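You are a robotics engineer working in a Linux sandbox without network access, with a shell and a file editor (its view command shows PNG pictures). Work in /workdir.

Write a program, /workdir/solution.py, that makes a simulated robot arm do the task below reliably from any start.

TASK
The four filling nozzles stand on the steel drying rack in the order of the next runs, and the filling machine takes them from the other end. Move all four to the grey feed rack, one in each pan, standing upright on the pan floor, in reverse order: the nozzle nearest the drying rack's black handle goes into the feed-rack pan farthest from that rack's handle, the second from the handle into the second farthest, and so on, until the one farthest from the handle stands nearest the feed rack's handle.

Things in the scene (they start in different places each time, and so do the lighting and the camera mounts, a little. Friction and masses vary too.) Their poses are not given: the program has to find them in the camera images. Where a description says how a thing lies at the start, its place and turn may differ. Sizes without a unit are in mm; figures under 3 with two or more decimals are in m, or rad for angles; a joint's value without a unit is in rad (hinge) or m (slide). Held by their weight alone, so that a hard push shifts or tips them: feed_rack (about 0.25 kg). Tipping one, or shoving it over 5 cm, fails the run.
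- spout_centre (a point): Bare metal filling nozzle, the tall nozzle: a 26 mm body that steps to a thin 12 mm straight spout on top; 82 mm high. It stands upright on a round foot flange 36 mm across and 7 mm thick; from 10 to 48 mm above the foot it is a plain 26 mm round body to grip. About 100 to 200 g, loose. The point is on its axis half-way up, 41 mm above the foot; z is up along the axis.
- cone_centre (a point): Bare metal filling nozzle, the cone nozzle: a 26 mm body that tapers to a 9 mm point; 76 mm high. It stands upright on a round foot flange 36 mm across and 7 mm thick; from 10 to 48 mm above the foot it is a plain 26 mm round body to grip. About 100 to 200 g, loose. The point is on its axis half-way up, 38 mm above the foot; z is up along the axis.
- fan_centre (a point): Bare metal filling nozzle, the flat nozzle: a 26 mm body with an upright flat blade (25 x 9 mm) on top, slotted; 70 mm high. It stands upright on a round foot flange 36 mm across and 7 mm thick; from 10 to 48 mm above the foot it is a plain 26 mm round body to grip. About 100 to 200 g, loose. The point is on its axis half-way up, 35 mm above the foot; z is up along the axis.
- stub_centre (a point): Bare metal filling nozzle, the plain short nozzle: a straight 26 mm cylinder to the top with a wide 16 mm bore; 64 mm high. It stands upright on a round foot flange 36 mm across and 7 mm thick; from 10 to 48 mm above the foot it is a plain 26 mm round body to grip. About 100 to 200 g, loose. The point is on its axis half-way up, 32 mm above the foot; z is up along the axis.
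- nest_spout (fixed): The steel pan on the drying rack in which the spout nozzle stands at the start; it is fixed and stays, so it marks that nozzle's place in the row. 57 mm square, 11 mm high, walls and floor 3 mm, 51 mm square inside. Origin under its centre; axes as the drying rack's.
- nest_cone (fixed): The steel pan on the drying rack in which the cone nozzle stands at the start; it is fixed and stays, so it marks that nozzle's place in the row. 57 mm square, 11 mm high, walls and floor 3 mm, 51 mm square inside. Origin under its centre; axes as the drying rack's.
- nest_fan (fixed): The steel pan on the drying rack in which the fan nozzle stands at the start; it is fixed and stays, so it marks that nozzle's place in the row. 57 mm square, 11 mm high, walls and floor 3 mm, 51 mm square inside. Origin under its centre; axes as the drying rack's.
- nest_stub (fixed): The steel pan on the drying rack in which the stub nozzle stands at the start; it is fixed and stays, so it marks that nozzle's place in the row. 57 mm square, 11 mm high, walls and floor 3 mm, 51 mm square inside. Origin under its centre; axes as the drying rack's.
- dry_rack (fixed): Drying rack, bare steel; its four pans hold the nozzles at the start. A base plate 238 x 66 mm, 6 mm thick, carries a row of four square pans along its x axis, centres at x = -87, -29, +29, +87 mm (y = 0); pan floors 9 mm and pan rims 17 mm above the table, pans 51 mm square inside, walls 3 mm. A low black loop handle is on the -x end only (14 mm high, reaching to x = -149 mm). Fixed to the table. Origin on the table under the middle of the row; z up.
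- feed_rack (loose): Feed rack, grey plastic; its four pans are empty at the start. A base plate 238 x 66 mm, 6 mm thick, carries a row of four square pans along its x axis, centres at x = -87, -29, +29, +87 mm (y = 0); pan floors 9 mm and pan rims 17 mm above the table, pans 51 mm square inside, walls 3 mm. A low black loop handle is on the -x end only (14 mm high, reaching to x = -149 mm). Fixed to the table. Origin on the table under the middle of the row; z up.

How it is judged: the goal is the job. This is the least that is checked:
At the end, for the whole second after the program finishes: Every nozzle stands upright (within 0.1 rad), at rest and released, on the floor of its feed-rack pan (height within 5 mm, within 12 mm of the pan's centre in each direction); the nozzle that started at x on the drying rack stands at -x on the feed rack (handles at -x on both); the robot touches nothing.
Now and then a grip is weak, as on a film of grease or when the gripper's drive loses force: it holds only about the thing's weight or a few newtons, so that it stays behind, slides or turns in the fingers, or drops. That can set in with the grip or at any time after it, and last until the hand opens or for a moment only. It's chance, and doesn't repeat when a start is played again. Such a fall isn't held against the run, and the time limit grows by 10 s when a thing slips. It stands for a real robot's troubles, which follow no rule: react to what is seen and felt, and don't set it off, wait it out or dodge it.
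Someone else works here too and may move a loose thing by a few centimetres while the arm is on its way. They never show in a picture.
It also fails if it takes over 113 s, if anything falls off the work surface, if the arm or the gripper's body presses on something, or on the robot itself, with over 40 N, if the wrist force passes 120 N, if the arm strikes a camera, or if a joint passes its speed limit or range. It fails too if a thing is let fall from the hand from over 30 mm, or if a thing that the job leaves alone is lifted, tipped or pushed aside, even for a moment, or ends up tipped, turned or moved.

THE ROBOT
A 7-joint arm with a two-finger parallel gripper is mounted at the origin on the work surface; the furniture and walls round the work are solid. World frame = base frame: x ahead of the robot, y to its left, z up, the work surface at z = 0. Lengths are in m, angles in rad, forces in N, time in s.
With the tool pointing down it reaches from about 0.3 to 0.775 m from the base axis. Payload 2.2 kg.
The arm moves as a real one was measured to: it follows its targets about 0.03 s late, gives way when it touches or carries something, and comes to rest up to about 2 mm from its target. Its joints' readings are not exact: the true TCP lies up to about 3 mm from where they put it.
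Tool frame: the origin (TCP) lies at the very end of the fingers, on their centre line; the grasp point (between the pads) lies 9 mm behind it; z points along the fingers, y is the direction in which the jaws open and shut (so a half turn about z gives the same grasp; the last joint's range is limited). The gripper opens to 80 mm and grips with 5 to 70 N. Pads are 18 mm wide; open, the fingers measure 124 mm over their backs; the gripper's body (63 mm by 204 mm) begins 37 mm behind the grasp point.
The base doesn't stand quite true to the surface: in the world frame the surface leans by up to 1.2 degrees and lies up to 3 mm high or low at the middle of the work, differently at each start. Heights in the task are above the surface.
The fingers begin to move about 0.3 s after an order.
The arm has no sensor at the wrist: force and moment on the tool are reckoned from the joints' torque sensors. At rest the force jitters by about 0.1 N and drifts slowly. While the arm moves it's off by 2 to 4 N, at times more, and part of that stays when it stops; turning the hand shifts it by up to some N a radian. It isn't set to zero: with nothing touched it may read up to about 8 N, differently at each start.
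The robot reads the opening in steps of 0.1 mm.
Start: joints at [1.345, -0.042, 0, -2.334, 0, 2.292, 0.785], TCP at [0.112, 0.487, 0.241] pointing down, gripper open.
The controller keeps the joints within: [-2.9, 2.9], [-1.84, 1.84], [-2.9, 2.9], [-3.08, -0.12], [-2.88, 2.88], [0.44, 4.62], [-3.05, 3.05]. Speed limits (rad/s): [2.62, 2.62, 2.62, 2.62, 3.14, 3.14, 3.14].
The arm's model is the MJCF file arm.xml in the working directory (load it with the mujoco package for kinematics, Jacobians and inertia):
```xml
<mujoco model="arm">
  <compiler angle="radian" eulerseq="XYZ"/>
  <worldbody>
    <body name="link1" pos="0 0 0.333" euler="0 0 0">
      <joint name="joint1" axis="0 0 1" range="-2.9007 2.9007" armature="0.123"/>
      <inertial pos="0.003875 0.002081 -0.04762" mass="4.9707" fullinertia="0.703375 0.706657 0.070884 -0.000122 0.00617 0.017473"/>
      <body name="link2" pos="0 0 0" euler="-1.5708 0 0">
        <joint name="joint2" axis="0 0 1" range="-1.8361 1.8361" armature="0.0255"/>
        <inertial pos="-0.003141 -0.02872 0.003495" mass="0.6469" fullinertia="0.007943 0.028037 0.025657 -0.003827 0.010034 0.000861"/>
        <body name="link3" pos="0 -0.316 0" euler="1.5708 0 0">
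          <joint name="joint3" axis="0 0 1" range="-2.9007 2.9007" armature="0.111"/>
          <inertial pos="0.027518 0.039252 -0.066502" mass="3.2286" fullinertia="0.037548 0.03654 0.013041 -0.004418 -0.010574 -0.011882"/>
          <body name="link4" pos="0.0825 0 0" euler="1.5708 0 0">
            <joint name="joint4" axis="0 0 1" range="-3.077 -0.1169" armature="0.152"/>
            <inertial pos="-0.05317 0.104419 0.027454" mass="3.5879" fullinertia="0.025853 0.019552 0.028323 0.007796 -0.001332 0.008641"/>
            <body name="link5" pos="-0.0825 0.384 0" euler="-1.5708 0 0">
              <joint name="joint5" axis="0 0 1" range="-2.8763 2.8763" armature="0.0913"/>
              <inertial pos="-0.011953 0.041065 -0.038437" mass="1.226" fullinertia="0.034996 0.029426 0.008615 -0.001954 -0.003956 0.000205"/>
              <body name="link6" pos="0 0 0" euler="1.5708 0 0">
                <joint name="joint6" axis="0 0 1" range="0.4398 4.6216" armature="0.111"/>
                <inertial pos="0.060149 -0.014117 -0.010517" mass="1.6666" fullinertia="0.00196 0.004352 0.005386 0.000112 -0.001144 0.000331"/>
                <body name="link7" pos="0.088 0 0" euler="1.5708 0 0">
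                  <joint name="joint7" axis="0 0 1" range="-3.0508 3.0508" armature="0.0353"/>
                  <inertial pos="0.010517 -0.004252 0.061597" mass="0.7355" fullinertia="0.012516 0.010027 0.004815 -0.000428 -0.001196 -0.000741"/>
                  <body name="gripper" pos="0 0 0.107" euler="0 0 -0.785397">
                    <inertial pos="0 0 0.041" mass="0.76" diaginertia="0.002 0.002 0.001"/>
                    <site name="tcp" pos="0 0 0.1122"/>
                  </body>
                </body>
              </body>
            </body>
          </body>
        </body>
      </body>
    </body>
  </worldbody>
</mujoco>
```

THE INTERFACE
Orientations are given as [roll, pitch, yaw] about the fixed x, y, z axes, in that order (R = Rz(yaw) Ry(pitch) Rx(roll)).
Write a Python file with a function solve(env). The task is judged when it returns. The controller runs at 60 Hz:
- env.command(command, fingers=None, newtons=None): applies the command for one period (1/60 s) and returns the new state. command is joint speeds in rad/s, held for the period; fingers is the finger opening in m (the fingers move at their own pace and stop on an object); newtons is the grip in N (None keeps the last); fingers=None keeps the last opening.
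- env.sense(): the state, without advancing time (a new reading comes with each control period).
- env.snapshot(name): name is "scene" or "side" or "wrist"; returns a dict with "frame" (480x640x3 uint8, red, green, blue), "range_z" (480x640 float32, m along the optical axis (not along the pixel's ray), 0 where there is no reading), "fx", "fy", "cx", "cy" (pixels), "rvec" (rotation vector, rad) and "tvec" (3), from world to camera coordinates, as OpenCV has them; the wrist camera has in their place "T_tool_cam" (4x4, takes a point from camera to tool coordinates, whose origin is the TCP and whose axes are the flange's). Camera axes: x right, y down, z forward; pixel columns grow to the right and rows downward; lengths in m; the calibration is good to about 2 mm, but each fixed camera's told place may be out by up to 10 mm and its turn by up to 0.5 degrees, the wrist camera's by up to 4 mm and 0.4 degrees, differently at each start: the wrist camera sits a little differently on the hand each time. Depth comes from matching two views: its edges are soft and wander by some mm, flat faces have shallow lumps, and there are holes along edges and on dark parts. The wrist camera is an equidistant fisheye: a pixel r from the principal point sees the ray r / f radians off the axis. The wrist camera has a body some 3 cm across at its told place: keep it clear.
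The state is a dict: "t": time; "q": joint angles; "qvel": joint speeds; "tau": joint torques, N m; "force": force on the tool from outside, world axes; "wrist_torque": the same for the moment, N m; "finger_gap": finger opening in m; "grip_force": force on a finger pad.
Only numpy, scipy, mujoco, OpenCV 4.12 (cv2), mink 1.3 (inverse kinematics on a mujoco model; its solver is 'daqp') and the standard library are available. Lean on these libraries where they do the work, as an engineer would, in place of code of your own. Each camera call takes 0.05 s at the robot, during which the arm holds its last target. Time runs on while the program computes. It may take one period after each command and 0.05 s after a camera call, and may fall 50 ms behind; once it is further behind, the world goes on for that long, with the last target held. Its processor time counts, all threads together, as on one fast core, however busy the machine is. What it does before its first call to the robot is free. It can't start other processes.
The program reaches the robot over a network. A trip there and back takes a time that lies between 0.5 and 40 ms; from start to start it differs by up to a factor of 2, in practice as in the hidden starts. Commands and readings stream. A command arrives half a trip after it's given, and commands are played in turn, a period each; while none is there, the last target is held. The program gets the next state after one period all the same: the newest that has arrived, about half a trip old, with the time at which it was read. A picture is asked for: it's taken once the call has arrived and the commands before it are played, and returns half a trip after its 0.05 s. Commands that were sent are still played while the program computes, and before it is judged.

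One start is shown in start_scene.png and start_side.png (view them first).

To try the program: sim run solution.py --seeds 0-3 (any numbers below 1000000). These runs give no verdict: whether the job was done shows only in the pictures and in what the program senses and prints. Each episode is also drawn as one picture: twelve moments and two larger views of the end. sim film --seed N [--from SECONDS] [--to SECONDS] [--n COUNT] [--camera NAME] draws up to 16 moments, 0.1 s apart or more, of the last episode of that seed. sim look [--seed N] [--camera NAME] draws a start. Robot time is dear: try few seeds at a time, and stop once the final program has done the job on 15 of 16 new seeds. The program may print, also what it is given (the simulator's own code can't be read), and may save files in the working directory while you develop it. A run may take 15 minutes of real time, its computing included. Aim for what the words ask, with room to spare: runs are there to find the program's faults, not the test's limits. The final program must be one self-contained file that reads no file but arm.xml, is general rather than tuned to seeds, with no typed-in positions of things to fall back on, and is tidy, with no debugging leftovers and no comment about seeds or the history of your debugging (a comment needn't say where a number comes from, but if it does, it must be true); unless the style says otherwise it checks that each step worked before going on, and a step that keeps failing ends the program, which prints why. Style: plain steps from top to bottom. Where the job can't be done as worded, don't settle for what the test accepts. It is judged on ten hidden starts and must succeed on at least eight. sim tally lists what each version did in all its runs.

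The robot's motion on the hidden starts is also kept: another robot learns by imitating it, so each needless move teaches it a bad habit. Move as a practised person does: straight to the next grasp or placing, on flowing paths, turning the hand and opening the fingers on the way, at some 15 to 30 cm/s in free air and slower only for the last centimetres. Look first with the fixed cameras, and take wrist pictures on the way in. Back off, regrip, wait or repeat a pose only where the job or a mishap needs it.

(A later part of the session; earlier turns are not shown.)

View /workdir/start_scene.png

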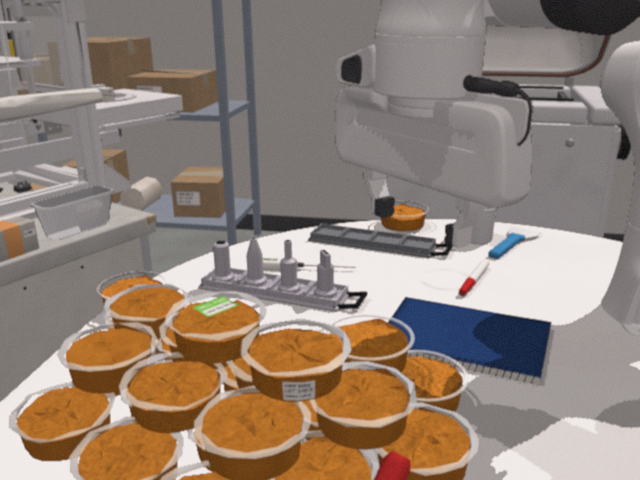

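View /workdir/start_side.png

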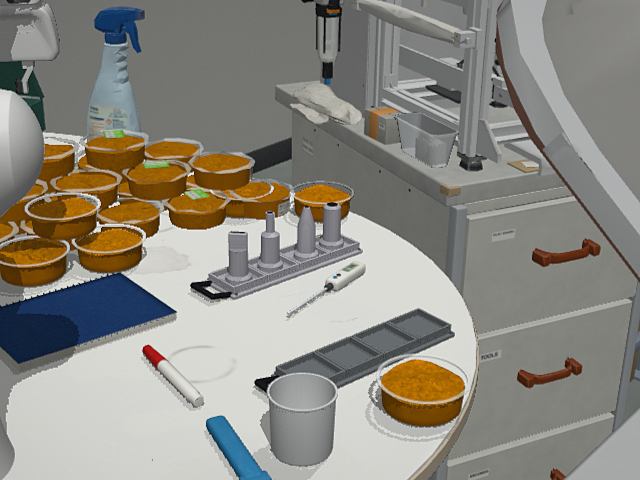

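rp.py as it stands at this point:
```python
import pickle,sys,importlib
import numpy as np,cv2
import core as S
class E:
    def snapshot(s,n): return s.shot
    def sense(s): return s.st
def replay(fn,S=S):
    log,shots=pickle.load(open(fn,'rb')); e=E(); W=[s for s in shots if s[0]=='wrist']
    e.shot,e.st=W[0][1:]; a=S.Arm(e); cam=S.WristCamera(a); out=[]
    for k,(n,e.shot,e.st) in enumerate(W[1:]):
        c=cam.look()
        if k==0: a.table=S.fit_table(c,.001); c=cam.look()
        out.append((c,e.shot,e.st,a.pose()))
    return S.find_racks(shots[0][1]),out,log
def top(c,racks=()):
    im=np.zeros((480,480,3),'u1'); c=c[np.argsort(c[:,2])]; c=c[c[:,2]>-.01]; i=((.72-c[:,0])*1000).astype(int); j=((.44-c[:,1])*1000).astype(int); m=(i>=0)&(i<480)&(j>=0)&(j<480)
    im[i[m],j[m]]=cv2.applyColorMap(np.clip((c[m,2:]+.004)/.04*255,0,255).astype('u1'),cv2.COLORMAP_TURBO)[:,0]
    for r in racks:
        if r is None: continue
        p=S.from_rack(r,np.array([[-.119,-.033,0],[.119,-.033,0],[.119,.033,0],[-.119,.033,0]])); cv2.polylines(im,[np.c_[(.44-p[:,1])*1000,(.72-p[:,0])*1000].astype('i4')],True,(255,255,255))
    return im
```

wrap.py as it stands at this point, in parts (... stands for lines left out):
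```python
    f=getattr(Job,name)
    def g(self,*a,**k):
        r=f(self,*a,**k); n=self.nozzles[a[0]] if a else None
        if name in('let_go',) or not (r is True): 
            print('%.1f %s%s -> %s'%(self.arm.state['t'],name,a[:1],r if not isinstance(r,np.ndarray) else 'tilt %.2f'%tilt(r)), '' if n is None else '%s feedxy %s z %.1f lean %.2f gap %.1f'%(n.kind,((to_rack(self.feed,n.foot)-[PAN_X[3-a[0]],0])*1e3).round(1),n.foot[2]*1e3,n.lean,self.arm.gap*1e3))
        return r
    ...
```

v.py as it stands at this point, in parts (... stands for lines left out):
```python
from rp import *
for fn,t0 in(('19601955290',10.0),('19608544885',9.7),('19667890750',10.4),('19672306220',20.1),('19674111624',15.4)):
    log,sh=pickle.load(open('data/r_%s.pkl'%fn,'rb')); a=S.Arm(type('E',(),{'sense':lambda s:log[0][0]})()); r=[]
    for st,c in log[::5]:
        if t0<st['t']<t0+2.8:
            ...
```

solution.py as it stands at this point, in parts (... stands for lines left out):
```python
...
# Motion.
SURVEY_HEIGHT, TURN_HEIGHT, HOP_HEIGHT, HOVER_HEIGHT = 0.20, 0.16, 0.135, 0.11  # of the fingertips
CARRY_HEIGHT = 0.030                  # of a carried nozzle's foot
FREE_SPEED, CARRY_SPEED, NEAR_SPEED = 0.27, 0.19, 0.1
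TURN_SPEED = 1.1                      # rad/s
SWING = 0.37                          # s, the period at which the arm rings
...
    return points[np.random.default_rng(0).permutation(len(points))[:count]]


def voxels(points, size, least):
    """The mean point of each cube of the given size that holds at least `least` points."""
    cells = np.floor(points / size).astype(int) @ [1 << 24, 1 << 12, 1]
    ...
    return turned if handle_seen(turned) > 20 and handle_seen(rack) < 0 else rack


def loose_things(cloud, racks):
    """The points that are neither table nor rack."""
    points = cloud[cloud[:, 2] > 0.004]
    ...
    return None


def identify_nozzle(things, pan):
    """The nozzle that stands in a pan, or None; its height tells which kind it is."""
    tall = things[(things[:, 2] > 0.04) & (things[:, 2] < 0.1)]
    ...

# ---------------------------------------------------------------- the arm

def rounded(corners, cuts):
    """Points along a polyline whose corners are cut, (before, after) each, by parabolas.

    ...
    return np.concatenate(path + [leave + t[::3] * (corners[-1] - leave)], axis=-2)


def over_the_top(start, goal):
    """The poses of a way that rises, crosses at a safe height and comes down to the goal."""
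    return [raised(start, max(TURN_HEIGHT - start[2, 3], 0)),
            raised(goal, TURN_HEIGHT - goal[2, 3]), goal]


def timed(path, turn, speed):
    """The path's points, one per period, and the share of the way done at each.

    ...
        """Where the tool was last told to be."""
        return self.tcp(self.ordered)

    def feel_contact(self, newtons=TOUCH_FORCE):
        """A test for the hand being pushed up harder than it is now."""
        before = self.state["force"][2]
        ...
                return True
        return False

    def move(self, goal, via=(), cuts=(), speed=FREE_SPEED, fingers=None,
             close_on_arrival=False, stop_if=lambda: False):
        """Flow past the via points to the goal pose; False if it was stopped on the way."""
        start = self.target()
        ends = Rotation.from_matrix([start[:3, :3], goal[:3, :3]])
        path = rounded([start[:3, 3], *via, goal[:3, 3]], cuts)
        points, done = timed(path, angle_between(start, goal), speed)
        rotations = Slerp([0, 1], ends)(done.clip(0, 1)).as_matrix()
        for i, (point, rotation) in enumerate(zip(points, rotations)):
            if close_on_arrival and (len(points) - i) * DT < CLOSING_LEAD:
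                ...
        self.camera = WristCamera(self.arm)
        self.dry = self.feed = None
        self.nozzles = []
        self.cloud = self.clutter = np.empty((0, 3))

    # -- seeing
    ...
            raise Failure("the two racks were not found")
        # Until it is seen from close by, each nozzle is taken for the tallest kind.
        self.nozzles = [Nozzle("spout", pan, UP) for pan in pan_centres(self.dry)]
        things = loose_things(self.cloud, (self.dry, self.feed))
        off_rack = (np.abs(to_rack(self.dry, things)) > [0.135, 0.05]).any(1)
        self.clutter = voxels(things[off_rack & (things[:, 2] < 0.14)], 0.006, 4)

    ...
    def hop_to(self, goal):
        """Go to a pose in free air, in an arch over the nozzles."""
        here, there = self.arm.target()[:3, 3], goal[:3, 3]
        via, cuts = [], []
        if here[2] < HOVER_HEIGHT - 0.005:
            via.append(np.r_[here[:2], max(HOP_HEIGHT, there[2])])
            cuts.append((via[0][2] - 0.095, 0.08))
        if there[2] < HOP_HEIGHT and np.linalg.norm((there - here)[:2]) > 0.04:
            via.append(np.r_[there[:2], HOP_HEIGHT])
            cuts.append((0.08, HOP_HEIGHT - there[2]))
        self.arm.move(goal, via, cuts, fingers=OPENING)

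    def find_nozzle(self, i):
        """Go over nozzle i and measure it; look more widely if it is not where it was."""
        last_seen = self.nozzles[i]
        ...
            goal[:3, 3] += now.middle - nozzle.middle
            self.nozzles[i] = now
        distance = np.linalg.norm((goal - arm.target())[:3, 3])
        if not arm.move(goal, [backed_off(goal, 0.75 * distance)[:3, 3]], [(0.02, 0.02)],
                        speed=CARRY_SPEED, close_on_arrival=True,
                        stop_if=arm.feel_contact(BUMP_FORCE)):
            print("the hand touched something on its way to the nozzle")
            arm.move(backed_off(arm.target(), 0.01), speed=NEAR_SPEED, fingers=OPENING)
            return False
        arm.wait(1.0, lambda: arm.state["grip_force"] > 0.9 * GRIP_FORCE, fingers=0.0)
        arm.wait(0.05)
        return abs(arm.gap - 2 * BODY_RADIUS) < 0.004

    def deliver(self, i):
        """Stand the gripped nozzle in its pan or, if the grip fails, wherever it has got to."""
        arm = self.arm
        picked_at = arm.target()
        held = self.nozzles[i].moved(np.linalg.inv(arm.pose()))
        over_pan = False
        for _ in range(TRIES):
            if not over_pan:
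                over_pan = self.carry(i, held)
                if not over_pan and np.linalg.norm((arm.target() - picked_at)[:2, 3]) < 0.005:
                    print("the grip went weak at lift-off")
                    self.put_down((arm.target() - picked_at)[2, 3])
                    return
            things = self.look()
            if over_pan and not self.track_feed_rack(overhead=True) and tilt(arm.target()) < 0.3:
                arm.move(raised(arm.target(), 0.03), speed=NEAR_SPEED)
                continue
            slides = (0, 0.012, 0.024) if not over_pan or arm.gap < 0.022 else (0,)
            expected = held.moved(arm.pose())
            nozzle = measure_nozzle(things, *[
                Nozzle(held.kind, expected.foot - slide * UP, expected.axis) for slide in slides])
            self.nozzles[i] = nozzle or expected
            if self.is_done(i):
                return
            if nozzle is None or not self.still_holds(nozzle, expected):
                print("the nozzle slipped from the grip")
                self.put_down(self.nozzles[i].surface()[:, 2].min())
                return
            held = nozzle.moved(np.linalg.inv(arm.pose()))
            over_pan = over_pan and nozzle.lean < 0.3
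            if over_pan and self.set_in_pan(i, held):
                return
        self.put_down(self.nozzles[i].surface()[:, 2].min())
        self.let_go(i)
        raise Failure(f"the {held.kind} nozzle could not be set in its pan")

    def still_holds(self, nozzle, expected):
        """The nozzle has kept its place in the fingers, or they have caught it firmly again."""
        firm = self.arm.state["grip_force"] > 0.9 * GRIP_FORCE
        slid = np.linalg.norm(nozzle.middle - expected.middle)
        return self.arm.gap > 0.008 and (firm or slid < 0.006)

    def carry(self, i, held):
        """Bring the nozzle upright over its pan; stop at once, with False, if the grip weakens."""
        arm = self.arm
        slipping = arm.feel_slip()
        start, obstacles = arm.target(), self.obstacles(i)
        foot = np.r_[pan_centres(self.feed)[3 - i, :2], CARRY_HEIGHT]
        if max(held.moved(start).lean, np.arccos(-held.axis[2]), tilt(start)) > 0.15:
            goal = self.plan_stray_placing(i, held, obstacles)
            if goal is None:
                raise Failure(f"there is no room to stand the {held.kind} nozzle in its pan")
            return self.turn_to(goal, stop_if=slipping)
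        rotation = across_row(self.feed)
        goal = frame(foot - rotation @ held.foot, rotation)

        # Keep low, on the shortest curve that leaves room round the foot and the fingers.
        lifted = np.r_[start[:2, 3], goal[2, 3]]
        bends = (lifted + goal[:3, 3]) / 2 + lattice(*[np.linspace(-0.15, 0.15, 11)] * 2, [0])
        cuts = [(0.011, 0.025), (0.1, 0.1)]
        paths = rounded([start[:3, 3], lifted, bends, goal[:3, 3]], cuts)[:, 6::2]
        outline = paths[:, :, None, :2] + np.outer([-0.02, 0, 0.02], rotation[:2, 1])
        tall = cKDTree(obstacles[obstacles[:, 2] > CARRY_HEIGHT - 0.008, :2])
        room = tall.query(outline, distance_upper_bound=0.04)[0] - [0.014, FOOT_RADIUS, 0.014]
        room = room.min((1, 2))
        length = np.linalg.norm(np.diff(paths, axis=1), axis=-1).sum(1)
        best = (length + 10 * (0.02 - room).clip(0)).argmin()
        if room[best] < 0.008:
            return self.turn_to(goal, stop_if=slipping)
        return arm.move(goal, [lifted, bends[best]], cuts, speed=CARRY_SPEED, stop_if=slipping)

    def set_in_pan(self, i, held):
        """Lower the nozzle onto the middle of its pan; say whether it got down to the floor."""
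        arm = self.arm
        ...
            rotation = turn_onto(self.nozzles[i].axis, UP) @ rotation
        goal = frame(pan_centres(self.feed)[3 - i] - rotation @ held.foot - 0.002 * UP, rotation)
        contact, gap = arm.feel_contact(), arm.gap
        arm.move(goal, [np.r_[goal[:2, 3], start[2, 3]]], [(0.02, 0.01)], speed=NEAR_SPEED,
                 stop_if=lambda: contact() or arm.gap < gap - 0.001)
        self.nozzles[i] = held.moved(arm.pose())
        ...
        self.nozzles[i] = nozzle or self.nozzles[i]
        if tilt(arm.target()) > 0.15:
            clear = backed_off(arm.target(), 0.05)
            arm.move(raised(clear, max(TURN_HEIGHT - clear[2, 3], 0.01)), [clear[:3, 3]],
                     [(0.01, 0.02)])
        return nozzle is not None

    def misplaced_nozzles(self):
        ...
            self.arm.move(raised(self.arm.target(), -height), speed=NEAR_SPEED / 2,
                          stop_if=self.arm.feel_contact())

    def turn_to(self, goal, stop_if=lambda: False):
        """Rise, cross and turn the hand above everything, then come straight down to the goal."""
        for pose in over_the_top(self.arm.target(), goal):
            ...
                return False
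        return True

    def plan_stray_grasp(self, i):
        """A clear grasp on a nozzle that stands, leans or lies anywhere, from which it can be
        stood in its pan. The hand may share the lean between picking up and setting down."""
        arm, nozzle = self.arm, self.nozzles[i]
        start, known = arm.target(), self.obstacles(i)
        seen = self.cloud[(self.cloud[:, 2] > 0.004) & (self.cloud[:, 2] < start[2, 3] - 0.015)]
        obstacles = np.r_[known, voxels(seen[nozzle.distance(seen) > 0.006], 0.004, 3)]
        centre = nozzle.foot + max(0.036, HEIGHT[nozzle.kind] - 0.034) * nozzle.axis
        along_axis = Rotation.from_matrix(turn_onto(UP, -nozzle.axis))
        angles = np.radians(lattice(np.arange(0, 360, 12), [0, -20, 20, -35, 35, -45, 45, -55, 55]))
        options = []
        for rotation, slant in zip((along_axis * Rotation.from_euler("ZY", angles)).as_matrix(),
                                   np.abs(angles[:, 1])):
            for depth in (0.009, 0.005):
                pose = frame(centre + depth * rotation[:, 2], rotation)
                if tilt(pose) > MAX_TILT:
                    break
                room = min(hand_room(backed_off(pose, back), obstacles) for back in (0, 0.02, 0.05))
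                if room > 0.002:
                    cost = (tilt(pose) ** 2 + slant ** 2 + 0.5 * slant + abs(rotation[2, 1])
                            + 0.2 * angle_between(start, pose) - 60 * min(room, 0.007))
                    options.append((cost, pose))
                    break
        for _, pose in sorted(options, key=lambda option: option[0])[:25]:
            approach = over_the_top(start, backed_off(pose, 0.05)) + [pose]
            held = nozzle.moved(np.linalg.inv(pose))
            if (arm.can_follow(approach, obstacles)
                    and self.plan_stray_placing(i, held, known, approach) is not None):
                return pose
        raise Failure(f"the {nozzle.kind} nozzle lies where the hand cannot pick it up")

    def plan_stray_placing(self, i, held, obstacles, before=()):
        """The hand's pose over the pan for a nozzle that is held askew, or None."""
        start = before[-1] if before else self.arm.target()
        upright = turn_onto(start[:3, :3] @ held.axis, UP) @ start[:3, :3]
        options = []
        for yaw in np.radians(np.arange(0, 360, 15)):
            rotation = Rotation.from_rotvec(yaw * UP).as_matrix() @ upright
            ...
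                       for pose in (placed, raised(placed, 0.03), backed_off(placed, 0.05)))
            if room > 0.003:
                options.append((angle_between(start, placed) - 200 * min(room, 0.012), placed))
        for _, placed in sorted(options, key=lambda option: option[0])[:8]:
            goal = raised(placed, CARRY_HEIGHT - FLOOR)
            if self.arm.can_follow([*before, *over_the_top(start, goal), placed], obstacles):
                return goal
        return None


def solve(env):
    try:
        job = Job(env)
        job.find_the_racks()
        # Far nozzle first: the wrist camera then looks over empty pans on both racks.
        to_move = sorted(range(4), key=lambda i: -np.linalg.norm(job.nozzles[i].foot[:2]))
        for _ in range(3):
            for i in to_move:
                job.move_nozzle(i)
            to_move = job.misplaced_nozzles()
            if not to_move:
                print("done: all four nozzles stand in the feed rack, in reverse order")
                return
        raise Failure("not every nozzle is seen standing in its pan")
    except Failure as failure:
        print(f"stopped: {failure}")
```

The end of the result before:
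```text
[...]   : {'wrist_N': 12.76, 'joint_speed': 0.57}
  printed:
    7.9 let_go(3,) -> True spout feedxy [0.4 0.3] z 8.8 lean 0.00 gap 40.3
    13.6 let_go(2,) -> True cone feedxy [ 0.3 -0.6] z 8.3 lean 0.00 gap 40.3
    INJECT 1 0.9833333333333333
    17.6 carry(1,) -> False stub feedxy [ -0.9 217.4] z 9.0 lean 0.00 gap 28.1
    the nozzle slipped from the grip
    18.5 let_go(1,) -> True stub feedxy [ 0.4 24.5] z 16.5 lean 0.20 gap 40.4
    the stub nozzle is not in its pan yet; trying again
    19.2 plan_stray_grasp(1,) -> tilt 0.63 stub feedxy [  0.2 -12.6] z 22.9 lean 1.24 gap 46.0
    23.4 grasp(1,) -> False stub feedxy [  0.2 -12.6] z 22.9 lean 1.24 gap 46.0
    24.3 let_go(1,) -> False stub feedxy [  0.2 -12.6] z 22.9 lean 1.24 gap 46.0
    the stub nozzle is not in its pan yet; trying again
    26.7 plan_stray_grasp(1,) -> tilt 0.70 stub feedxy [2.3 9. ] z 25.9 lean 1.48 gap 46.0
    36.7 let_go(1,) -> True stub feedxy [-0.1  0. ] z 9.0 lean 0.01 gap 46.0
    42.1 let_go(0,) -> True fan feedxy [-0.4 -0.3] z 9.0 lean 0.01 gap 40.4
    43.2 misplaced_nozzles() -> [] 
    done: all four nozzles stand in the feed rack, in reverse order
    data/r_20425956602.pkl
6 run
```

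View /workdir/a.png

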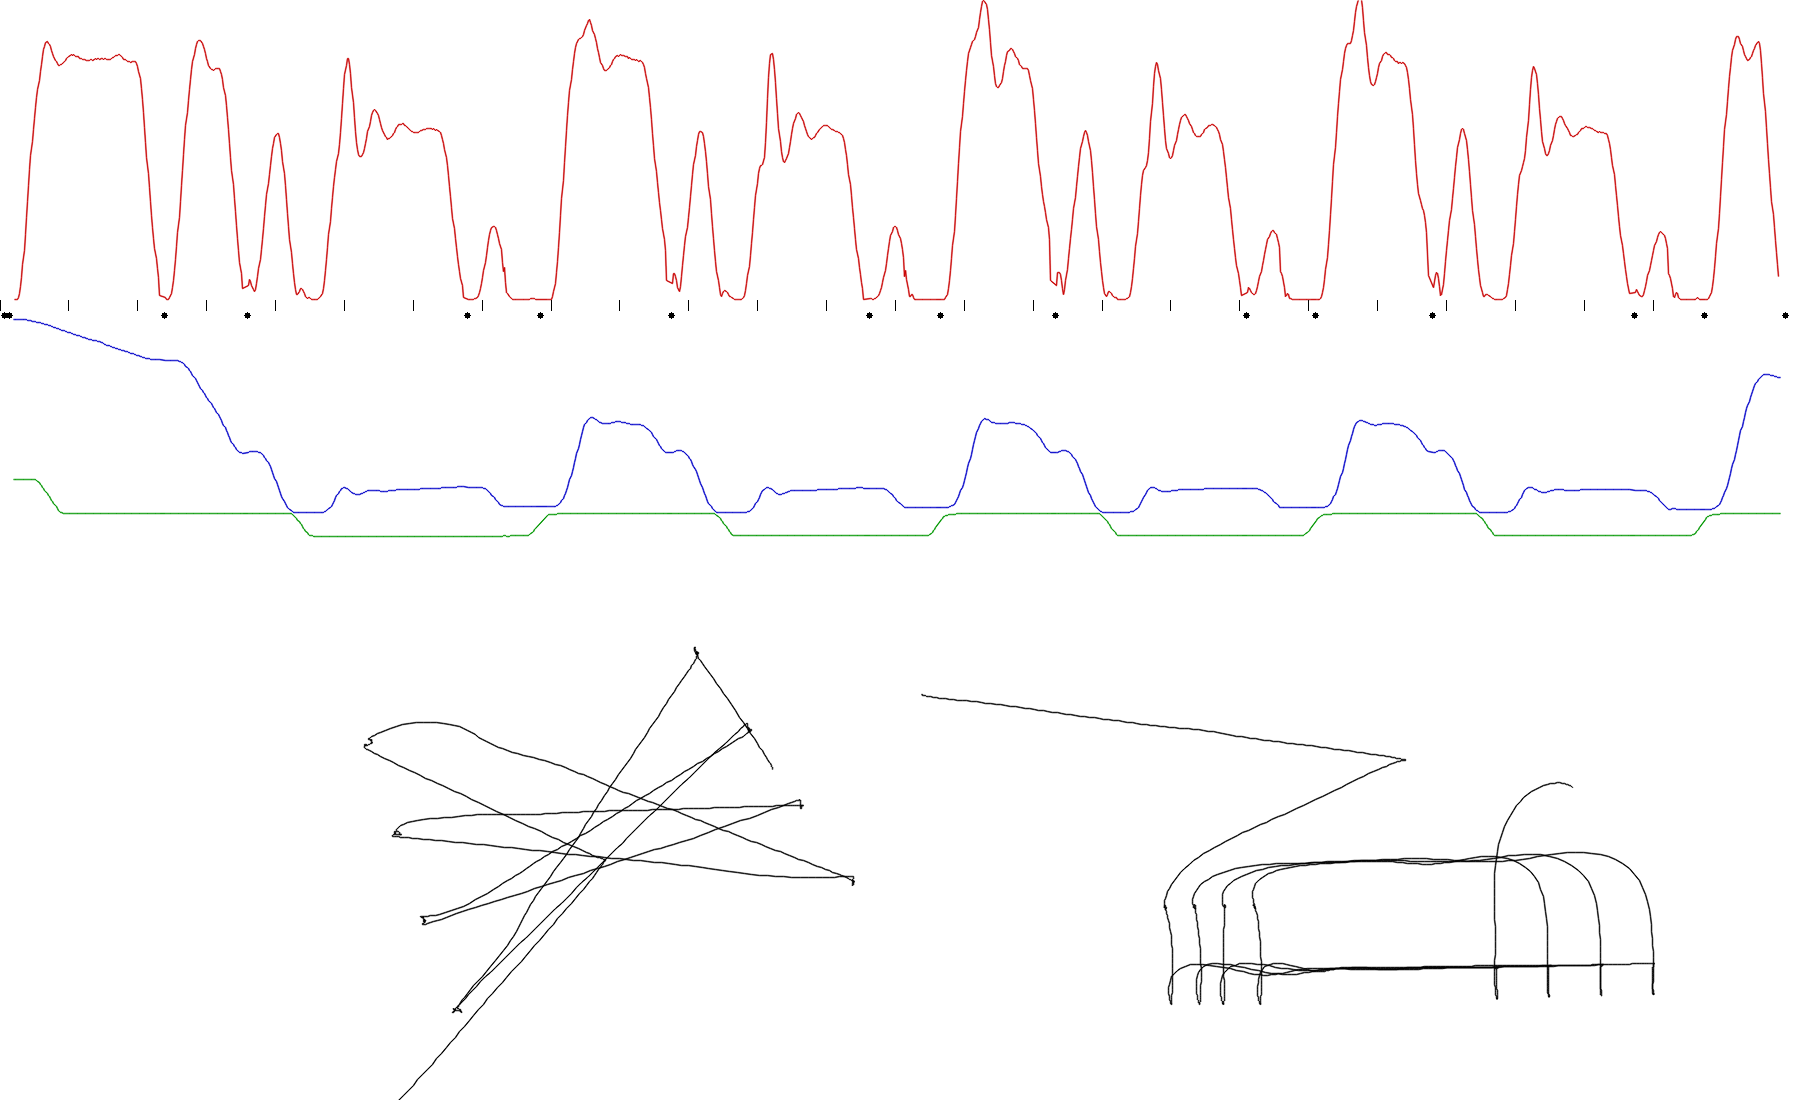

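```bash
cd /workdir; cat > rp2.py <<'E'
import pickle,sys,numpy as np,cv2,copy
import dev as S
from rp import top
class R:
    def __init__(s,fn): s.log,s.shots=pickle.load(open(fn,'rb')); s.i=s.k=0; s.st=s.shots[0][2]
    def sense(s): return s.st
    def command(s,*a,**k):
        nxt=s.shots[s.k][2]['t'] if s.k<len(s.shots) else 1e9
        if s.i<len(s.log) and s.log[s.i][0]['t']<nxt: s.st=s.log[s.i][0]; s.i+=1
        return s.st
    def snapshot(s,n):
        _,r,s.st=s.shots[s.k]; s.k+=1; s.last=r
        while s.i<len(s.log) and s.log[s.i][0]['t']<=s.st['t']: s.i+=1
        return r
class Stop(Exception): pass
cases=[];ims=[]
def hook(self,i):
    cases.append(dict(i=i,q=self.arm.ordered.q,table=self.arm.table,cloud=self.cloud,clutter=self.clutter,dry=self.dry,feed=self.feed,noz=[(n.kind,n.foot,n.axis) for n in self.nozzles],rest=self.arm.rest))
    ims.append(np.hstack([self.arm.env.last['frame'][...,::-1],top(self.cloud)])); print(self.nozzles[i]); raise Stop
S.Job.plan_stray_grasp=hook
for fn in sys.argv[2:]:
    try: S._solve(R(fn))
    except Stop: pass
pickle.dump(cases,open(sys.argv[1],'wb')); cv2.imwrite('a.png',np.vstack(ims))
E
python rp2.py cases1.pkl data/r_20370792266.pkl data/r_20311827819.pkl data/r_20327492800.pkl data/r_20391041251.pkl | grep Nozzle
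cat > cs.py <<'E'
import pickle,sys,time,numpy as np, solution as S
def load(c):
    j=S.Job.__new__(S.Job); j.arm=S.Arm(type('E',(),{'sense':lambda s:{'q':c['rest']}})()); j.arm.ordered.update(c['q']); j.arm.table=c['table']
    j.cloud,j.clutter,j.dry,j.feed=c['cloud'],c['clutter'],c['dry'],c['feed']; j.nozzles=[S.Nozzle(*n) for n in c['noz']]; return j
if __name__=='__main__':
  cf,pp=S.Arm.can_follow,S.Job.plan_stray_placing; L=[]
  def a(*x): r=cf(*x); L.append('F' if r else 'f'); return r
  def b(*x): L.append('('); r=pp(*x); L.append(')'); return r
  S.Arm.can_follow,S.Job.plan_stray_placing=a,b
  for c in sum((pickle.load(open(f,'rb')) for f in sys.argv[1:]),[]):
    j=load(c); L.clear(); t=time.time()
    try: r=S.tilt(j.plan_stray_grasp(c['i']))
    except S.Failure as e: r=e
    print(round(j.nozzles[c['i']].lean,2),r,''.join(L),round(time.time()-t,2))
E
OMP_NUM_THREADS=1 python cs.py cases1.pkl
```

View /workdir/a.png

```text
Nozzle(kind='stub', foot=array([0.48326251, 0.22810235, 0.03044219]), axis=array([-0.2049681 , -0.96336766, -0.1729475 ]))
Nozzle(kind='cone', foot=array([0.48293628, 0.19016862, 0.0134777 ]), axis=array([ 0.58548553, -0.80419912,  0.10232533]))
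Nozzle(kind='stub', foot=array([0.4911075 , 0.17834692, 0.02414485]), axis=array([0.93078448, 0.35298118, 0.09510274]))
Nozzle(kind='stub', foot=array([0.52673814, 0.20940414, 0.01501572]), axis=array([ 0.39292482, -0.87170177,  0.29282437]))
1.74 the stub nozzle lies where the hand cannot pick it up  0.05
1.47 the cone nozzle lies where the hand cannot pick it up  0.13
1.48 the stub nozzle lies where the hand cannot pick it up F(ffffffff)F(ffffffff)fff 0.76
1.27 the stub nozzle lies where the hand cannot pick it up  0.28
```

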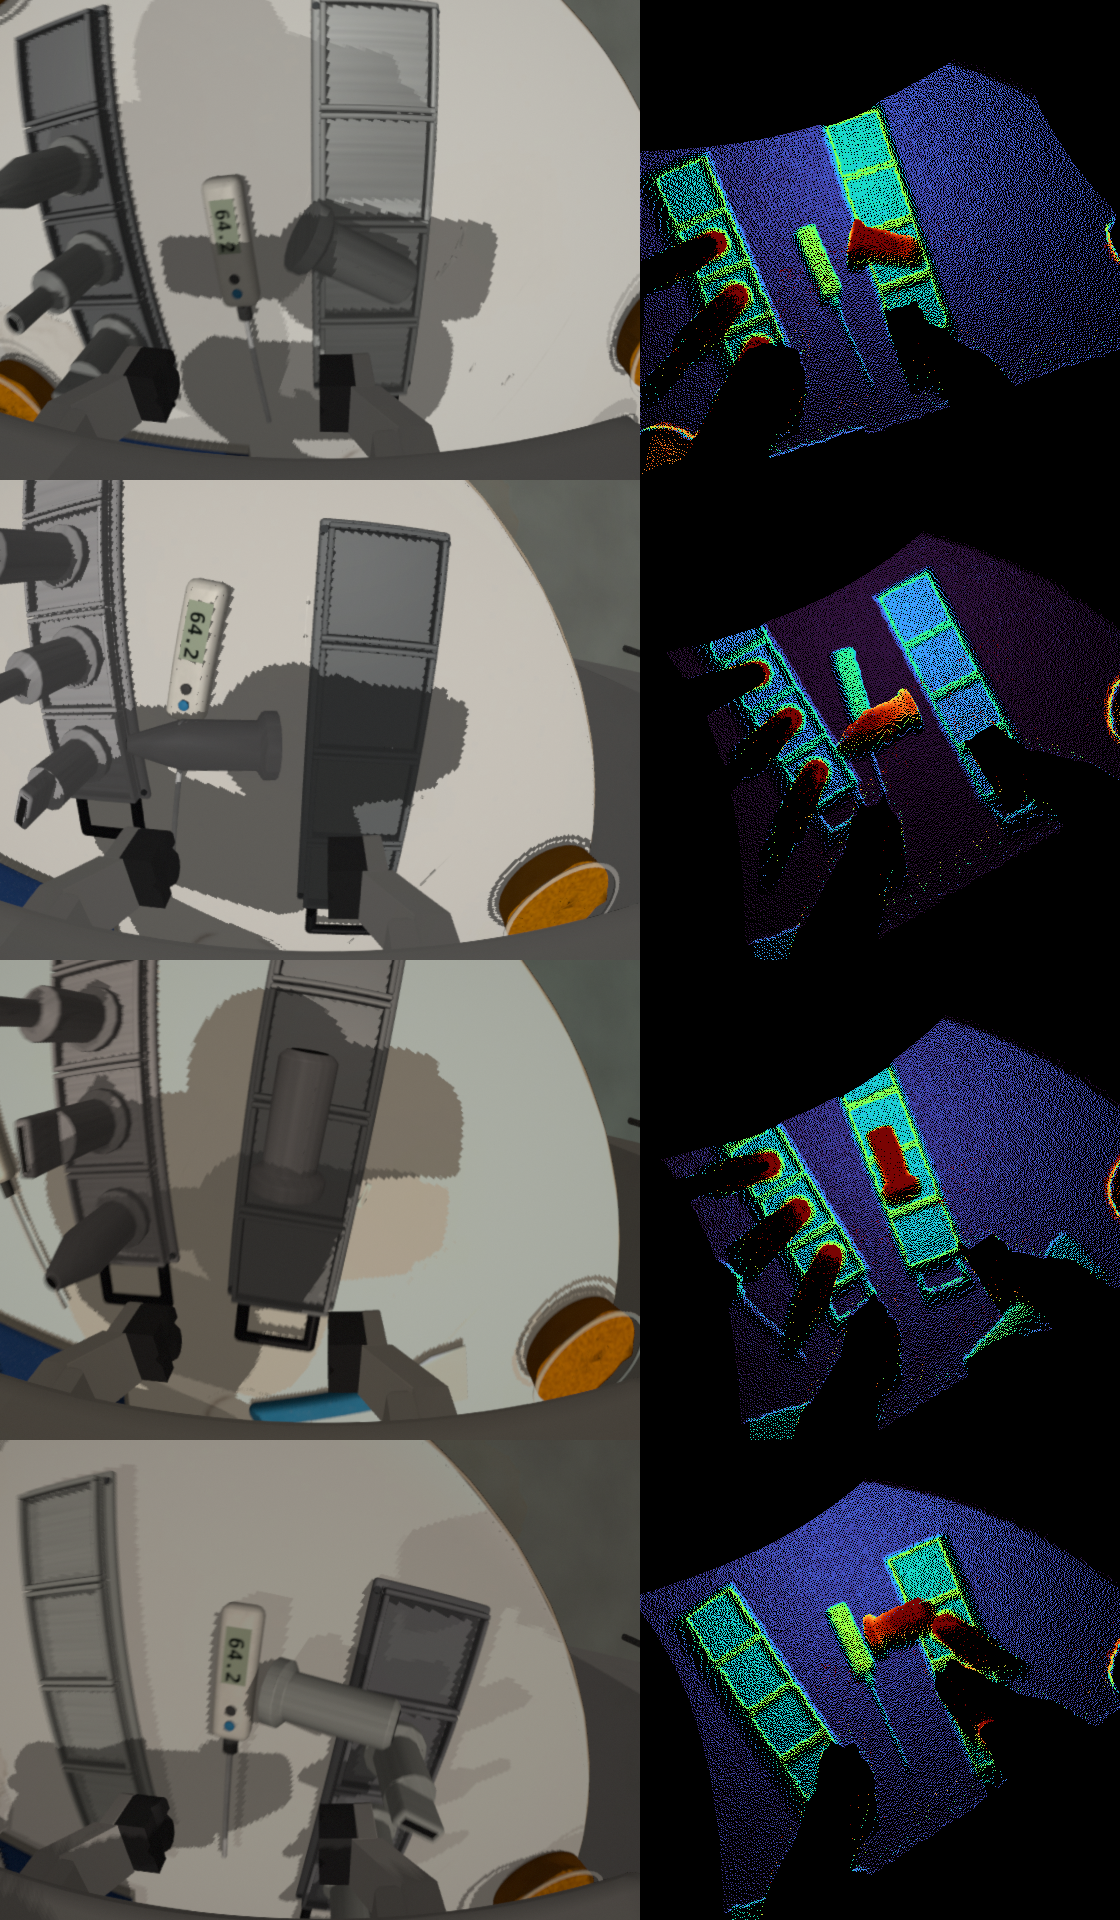

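```bash
cd /workdir; python - <<'E'
s=open('solution.py').read()
def rep(a,b):
    global s
    assert s.count(a)==1,(a,s.count(a)); s=s.replace(a,b)
def between(a,b,new):
    global s
    i=s.index(a); j=s.index(b,i); s=s[:i]+new+s[j:]
between('def rounded(','def over_the_top','')
between('def timed(','class Arm','''def timed(corners, turn, speed, climb_speed):
    """Points along a polyline, one per period, and the share of the way done at each.

    They are averaged over one swing of the arm: that rounds the corners, eases the start
    and the stop, and keeps the arm from ringing."""
    legs = np.diff(corners, axis=0)
    times = np.maximum(np.linalg.norm(legs, axis=1) / speed, legs[:, 2] / climb_speed)
    shares = np.r_[0, np.cumsum(times + 1e-6)] / (times + 1e-6).sum()
    done = np.linspace(0, 1, 2 + int(max(times.sum(), turn / TURN_SPEED) / DT))
    track = np.column_stack([np.interp(done, shares, column) for column in corners.T] + [done])
    window = np.convolve(np.ones(round(SWING / DT)), np.ones(4))
    steps = [np.convolve(column, window / window.sum()) for column in np.diff(track, axis=0).T]
    track = track[0] + np.cumsum(np.column_stack(steps), axis=0)
    return track[:, :3], track[:, 3]


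''')
rep("via=(), cuts=(), speed=FREE_SPEED, fingers=None,","via=(), speed=FREE_SPEED, climb_speed=FREE_SPEED, fingers=None,")
rep('''        path = rounded([start[:3, 3], *via, goal[:3, 3]], cuts)
        points, done = timed(path, angle_between(start, goal), speed)
''','''        corners = np.array([start[:3, 3], *via, goal[:3, 3]])
        points, done = timed(corners, angle_between(start, goal), speed, climb_speed)
''')
between('        via, cuts = [], []','    def find_nozzle','''        via = []
        if here[2] < HOVER_HEIGHT - 0.005:
            via.append(np.r_[here[:2], HOP_HEIGHT])
        if there[2] < HOP_HEIGHT and np.linalg.norm((there - here)[:2]) > 0.04:
            via.append(np.r_[there[:2], HOP_HEIGHT - 0.01])
        self.arm.move(goal, via, fingers=OPENING)

''')
rep('''[backed_off(goal, 0.75 * distance)[:3, 3]], [(0.02, 0.02)],
                        speed=CARRY_SPEED, close_on_arrival=True,
                        stop_if''','''[backed_off(goal, 0.75 * distance)[:3, 3]], speed=CARRY_SPEED,
                        close_on_arrival=True, stop_if''')
rep('''start[2, 3]]], [(0.02, 0.01)], speed''','''start[2, 3]]], speed''')
rep('''            arm.move(raised(clear, max(TURN_HEIGHT - clear[2, 3], 0.01)), [clear[:3, 3]],
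                     [(0.01, 0.02)])
''','''            arm.move(raised(clear, max(TURN_HEIGHT - clear[2, 3], 0.01)), [clear[:3, 3]],
                     speed=CARRY_SPEED)
''')
rep("FREE_SPEED, CARRY_SPEED, NEAR_SPEED = 0.27, 0.19, 0.1","FREE_SPEED, CARRY_SPEED, NEAR_SPEED, LIFT_SPEED = 0.27, 0.19, 0.1, 0.075")
between('    def deliver(','    def set_in_pan','''    def deliver(self, i):
        """Stand the gripped nozzle in its pan or, if that fails, on whatever is under it."""
        arm = self.arm
        picked_at = arm.target()
        held = self.nozzles[i].moved(np.linalg.inv(arm.pose()))
        outcome = self.carry(i, held)
        if outcome == "stopped" and np.linalg.norm((arm.target() - picked_at)[:2, 3]) < 0.005:
            print("the grip went weak at lift-off")
            self.put_down((arm.target() - picked_at)[2, 3])
            return
        for _ in range(2 * TRIES):
            if outcome == "laid aside":
                return
            things = self.look()
            arrived = outcome == "arrived"
            if arrived and not self.track_feed_rack(overhead=True) and tilt(arm.target()) < 0.3:
                arm.move(raised(arm.target(), 0.01), speed=NEAR_SPEED)
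                continue

            # See how the nozzle really sits in the fingers.
            expected = held.moved(arm.pose())
            slides = (0,) if arrived and arm.gap > 0.022 else (0, 0.012, 0.024, -0.012)
            nozzle = measure_nozzle(things, *[
                Nozzle(held.kind, expected.foot - slide * UP, expected.axis) for slide in slides])
            self.nozzles[i] = nozzle or expected
            if self.is_done(i):
                return
            if nozzle is None or arm.gap < 0.008:
                print("the nozzle was lost from the grip")
                break
            held = nozzle.moved(np.linalg.inv(arm.pose()))
            if not arm.grips_firmly() and np.linalg.norm(nozzle.middle - expected.middle) > 0.006:
                print("the nozzle slid in the grip")
                if not self.renew_grip(nozzle):
                    return
                outcome = "stopped"
            elif not arrived or nozzle.lean > 0.3:
                outcome = self.carry(i, held)
            elif self.set_in_pan(i, held):
                return
        self.put_down(self.nozzles[i].surface()[:, 2].min())

    def carry(self, i, held):
        """Bring the nozzle upright over its pan, but stop at once if the grip weakens.

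        The outcome is "arrived", "stopped" or, if it cannot be stood up as held, "laid aside"."""
        arm = self.arm
        slipping = arm.feel_slip()
        start, obstacles = arm.target(), self.obstacles(i)
        if max(np.arccos(np.clip(-held.axis[2], -1, 1)), tilt(start)) > 0.15:
            goal = self.plan_stray_placing(i, held, obstacles)
            if goal is None:
                return self.lay_aside(i, held)
            route = None
        else:
            rotation = across_row(self.feed)
            foot = np.r_[pan_centres(self.feed)[3 - i, :2], CARRY_HEIGHT]
            goal = frame(foot - rotation @ held.foot, rotation)
            route = low_route(start, goal, obstacles)
        if route is None:
            arrived = self.turn_to(goal, stop_if=slipping)
        else:
            arrived = arm.move(goal, route, CARRY_SPEED, LIFT_SPEED, stop_if=slipping)
        return "arrived" if arrived else "stopped"

''')
rep('''def over_the_top(''','''def low_route(start, goal, obstacles):
    """Via points: up to the goal's height, then the shortest level curve that leaves room
    round the carried foot and the fingers. None if there is no such curve."""
    lifted, end = np.r_[start[:2, 3], goal[2, 3]], goal[:3, 3]
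    bends = (lifted + end) / 2 + lattice(*[np.linspace(-0.18, 0.18, 13)] * 2, [0])
    t = np.linspace(0, 1, 21)[:, None]
    curves = (1 - t) ** 2 * lifted + 2 * t * (1 - t) * bends[:, None] + t ** 2 * end
    outline = curves[:, :, None, :2] + np.outer([-0.02, 0, 0.02], goal[:2, 1])
    tall = cKDTree(obstacles[obstacles[:, 2] > CARRY_HEIGHT - 0.008, :2])
    room = tall.query(outline, distance_upper_bound=0.04)[0] - [0.014, FOOT_RADIUS, 0.014]
    room = room.min((1, 2))
    length = np.linalg.norm(np.diff(curves, axis=1), axis=-1).sum(1)
    best = (length + 10 * (0.02 - room).clip(0)).argmin()
    return curves[best, :-1] if room[best] > 0.01 else None


def over_the_top(''')
rep('''    def feel_contact(''','''    def grips_firmly(self):
        return self.state["grip_force"] > 0.9 * GRIP_FORCE

    def feel_contact(''')
rep('''lambda: arm.state["grip_force"] > 0.9 * GRIP_FORCE, fingers=0.0''','''arm.grips_firmly, fingers=0.0''')
rep('''    def turn_to(''','''    def renew_grip(self, nozzle):
        """Grip a nozzle afresh that has slid onto an edge, where open fingers would let it
        topple. Say whether it is firmly held again; one that stands flat is left standing."""
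        arm = self.arm
        height = nozzle.surface()[:, 2].min()
        self.put_down(height)
        if height < 0.003 and nozzle.lean < 0.06:
            return False
        arm.wait(0.12, fingers=arm.gap + 0.006)
        arm.wait(0.3, fingers=0.0)
        return arm.wait(0.5, arm.grips_firmly) and arm.gap > 0.008

    def turn_to(''')
between('    def plan_stray_grasp','    def plan_stray_placing','''    def plan_stray_grasp(self, i):
        """A clear grasp on a nozzle that stands, leans or lies anywhere; if possible one from
        which it can be stood in its pan, the lean shared between picking up and setting down."""
        arm, nozzle = self.arm, self.nozzles[i]
        start, known = arm.target(), self.obstacles(i)
        seen = self.cloud[(self.cloud[:, 2] > 0.004) & (self.cloud[:, 2] < start[2, 3] - 0.015)]
        seen = voxels(seen[nozzle.distance(seen) > 0.006], 0.004, 3)
        obstacles = np.r_[known, seen]
        direct, indirect = [], []
        for pose, slant in body_grasps(nozzle):
            room = min(hand_room(backed_off(pose, back), obstacles) for back in (0, 0.02, 0.05))
            if room > 0.001:
                cost = (tilt(pose) ** 2 + abs(pose[2, 1]) + 0.2 * angle_between(start, pose)
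                        - 60 * min(room, 0.007))
                indirect.append((cost, pose))
                if slant < MAX_TILT:
                    direct.append((cost + slant ** 2 + 0.5 * slant, pose))
        for options in (direct, indirect):
            for pose in cheapest(options, 10):
                approach = over_the_top(start, backed_off(pose, 0.05)) + [pose]
                held = nozzle.moved(np.linalg.inv(pose))
                if arm.can_follow(approach, obstacles) and (
                        options is indirect
                        or self.plan_stray_placing(i, held, known, approach) is not None):
                    return pose
        raise Failure(f"the {nozzle.kind} nozzle lies where the hand cannot pick it up")

''')
rep('''        options = []
        for yaw in np.radians(np.arange(0, 360, 15)):''','''        if tilt(upright) > MAX_TILT:
            return None
        options = []
        for yaw in np.radians(np.arange(0, 360, 15)):''')
rep("for _, placed in sorted(options, key=lambda option: option[0])[:8]:","for placed in cheapest(options, 12):")
rep('''                return goal
        return None

''','''                return goal
        return None

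    def lay_aside(self, i, held):
        """Lay the nozzle on clear table, turned so that a leaning hand can pick it up there."""
        arm = self.arm
        slipping = arm.feel_slip()
        start, obstacles = arm.target(), self.obstacles(i)
        axis = held.moved(start).axis
        level = turn_onto(axis, unit(axis * [1, 1, 0])) @ start[:3, :3]
        options = []
        for spot, clearance in self.clear_spots:
            for yaw in np.radians(np.arange(0, 360, 30)):
                rotation = Rotation.from_rotvec(yaw * UP).as_matrix() @ level
                laid = frame(spot + (FOOT_RADIUS + 0.001) * UP - rotation @ held.middle, rotation)
                down = unit(-UP - rotation @ held.axis)
                jaws = unit(np.cross(UP, down))
                regrasp = frame(spot + FOOT_RADIUS * UP, np.c_[np.cross(jaws, down), jaws, down])
                if regrasp[2, 0] < 0:
                    regrasp[:3, :2] *= -1
                room = min(hand_room(pose, obstacles)
                           for pose in (laid, regrasp, backed_off(regrasp, 0.05)))
                if room > 0.002:
                    options.append((0.1 * angle_between(start, laid) - 20 * clearance,
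                                    (laid, regrasp)))
        for laid, regrasp in cheapest(options, 30):
            if arm.can_follow(over_the_top(start, laid) + over_the_top(laid, regrasp), obstacles):
                if not self.turn_to(raised(laid, 0.015), stop_if=slipping):
                    return "stopped"
                self.put_down(0.018)
                self.nozzles[i] = held.moved(arm.pose())
                return "laid aside"
        raise Failure(f"there is no room to stand the {held.kind} nozzle up")

''')
rep('''def voxels(''','''def cheapest(options, count):
    """The first few things from a list of (cost, thing)."""
    return [thing for _, thing in sorted(options, key=lambda option: option[0])[:count]]


def voxels(''')
rep('''def identify_nozzle(''','''def body_grasps(nozzle):
    """Hand poses round a nozzle's body, each with its slant from the nozzle's axis."""
    centre = nozzle.foot + max(0.036, HEIGHT[nozzle.kind] - 0.034) * nozzle.axis
    angles = np.radians(lattice(np.arange(0, 360, 12), np.arange(-132, 133, 11)))
    rotations = turn_onto(UP, -nozzle.axis) @ Rotation.from_euler("ZY", angles).as_matrix()
    return [(frame(centre + depth * rotation[:, 2], rotation), abs(slant))
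            for rotation, slant in zip(rotations, angles[:, 1])
            if tilt(rotation) < MAX_TILT and abs(rotation[2, 1]) < 0.3
            for depth in (0.009, 0.004)]


def identify_nozzle(''')
rep('''def loose_things(''','''def clear_spots(cloud):
    """The middles of the widest patches of bare table, each with its distance from anything."""
    cell = 0.005
    cells = np.rint(cloud[:, :2] / cell).astype(int).clip(-160, 159) + 160
    bare = np.zeros((320, 320), bool)
    bare[tuple(cells[np.abs(cloud[:, 2]) < 0.002].T)] = True
    bare = ndimage.binary_closing(bare)
    bare[tuple(cells[(cloud[:, 2] > 0.004) & (cloud[:, 2] < 0.04)].T)] = False
    clearance = cell * ndimage.distance_transform_edt(bare)
    peaks = np.argwhere((clearance == ndimage.maximum_filter(clearance, 7)) & (clearance > 0.035))
    return cheapest([(-clearance[i, j], (cell * np.r_[i - 160, j - 160, 0], clearance[i, j]))
                     for i, j in peaks], 10)


def loose_things(''')
rep("self.cloud = self.clutter = np.empty((0, 3))","self.cloud = self.survey = self.clutter = np.empty((0, 3))")
rep("        things = loose_things(self.cloud, (self.dry, self.feed))\n        off","        self.survey = self.cloud\n        things = loose_things(self.cloud, (self.dry, self.feed))\n        off")
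rep("in self.clear_spots:","in clear_spots(self.survey):")
open('solution.py','w').write(s)
w=open('wrap.py').read().replace("not (r is True)","not (r is True or r is 'arrived' or (isinstance(r,str) and r=='arrived'))".replace(" or r is 'arrived'",""))
open('wrap.py','w').write(w)
E
OMP_NUM_THREADS=1 python cs.py cases1.pkl
cat > v.py <<'E'
import solution as S
from rp import *
ims=[]
for fn in '20370792266 20311827819 20327492800 20391041251'.split():
    _,o,_=replay('data/r_%s.pkl'%fn,S); im=top(o[0][0]); sp=S.clear_spots(o[0][0]); print([(p[:2].round(2).tolist(),round(float(c),3)) for p,c in sp])
    for p,c in sp: cv2.circle(im,(int((.44-p[1])*1000),int((.72-p[0])*1000)),int(c*1000),(255,255,255))
    ims.append(im)
cv2.imwrite('a.png',np.hstack(ims))
E
python v.py
```

View /workdir/a.png

```text
1.74 0.7908989609162782 fF(fffffF) 0.43
1.47 0.46295416491799685 F 0.21
1.48 0.7092949721322808 F(ffffffffF) 0.73
1.27 0.2801348762307371 F 0.4
Traceback (most recent call last):
  File "/workdir/v.py", line 5, in <module>
    _,o,_=replay('data/r_%s.pkl'%fn,S); im=top(o[0][0]); sp=S.clear_spots(o[0][0]); print([(p[:2].round(2).tolist(),round(float(c),3)) for p,c in sp])
          ~~~~~~^^^^^^^^^^^^^^^^^^^^^^
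  File "/workdir/rp.py", line 14, in replay
    return S.find_racks(shots[0][1]),out,log
           ~~~~~~~~~~~~^^^^^^^^^^^^^
  File "/workdir/core.py", line 158, in find_racks
    to_world = np.linalg.inv(frame(shot["tvec"], cv2.Rodrigues(shot["rvec"])[0]))
                                   ~~~~^^^^^^^^
KeyError: 'tvec'
```

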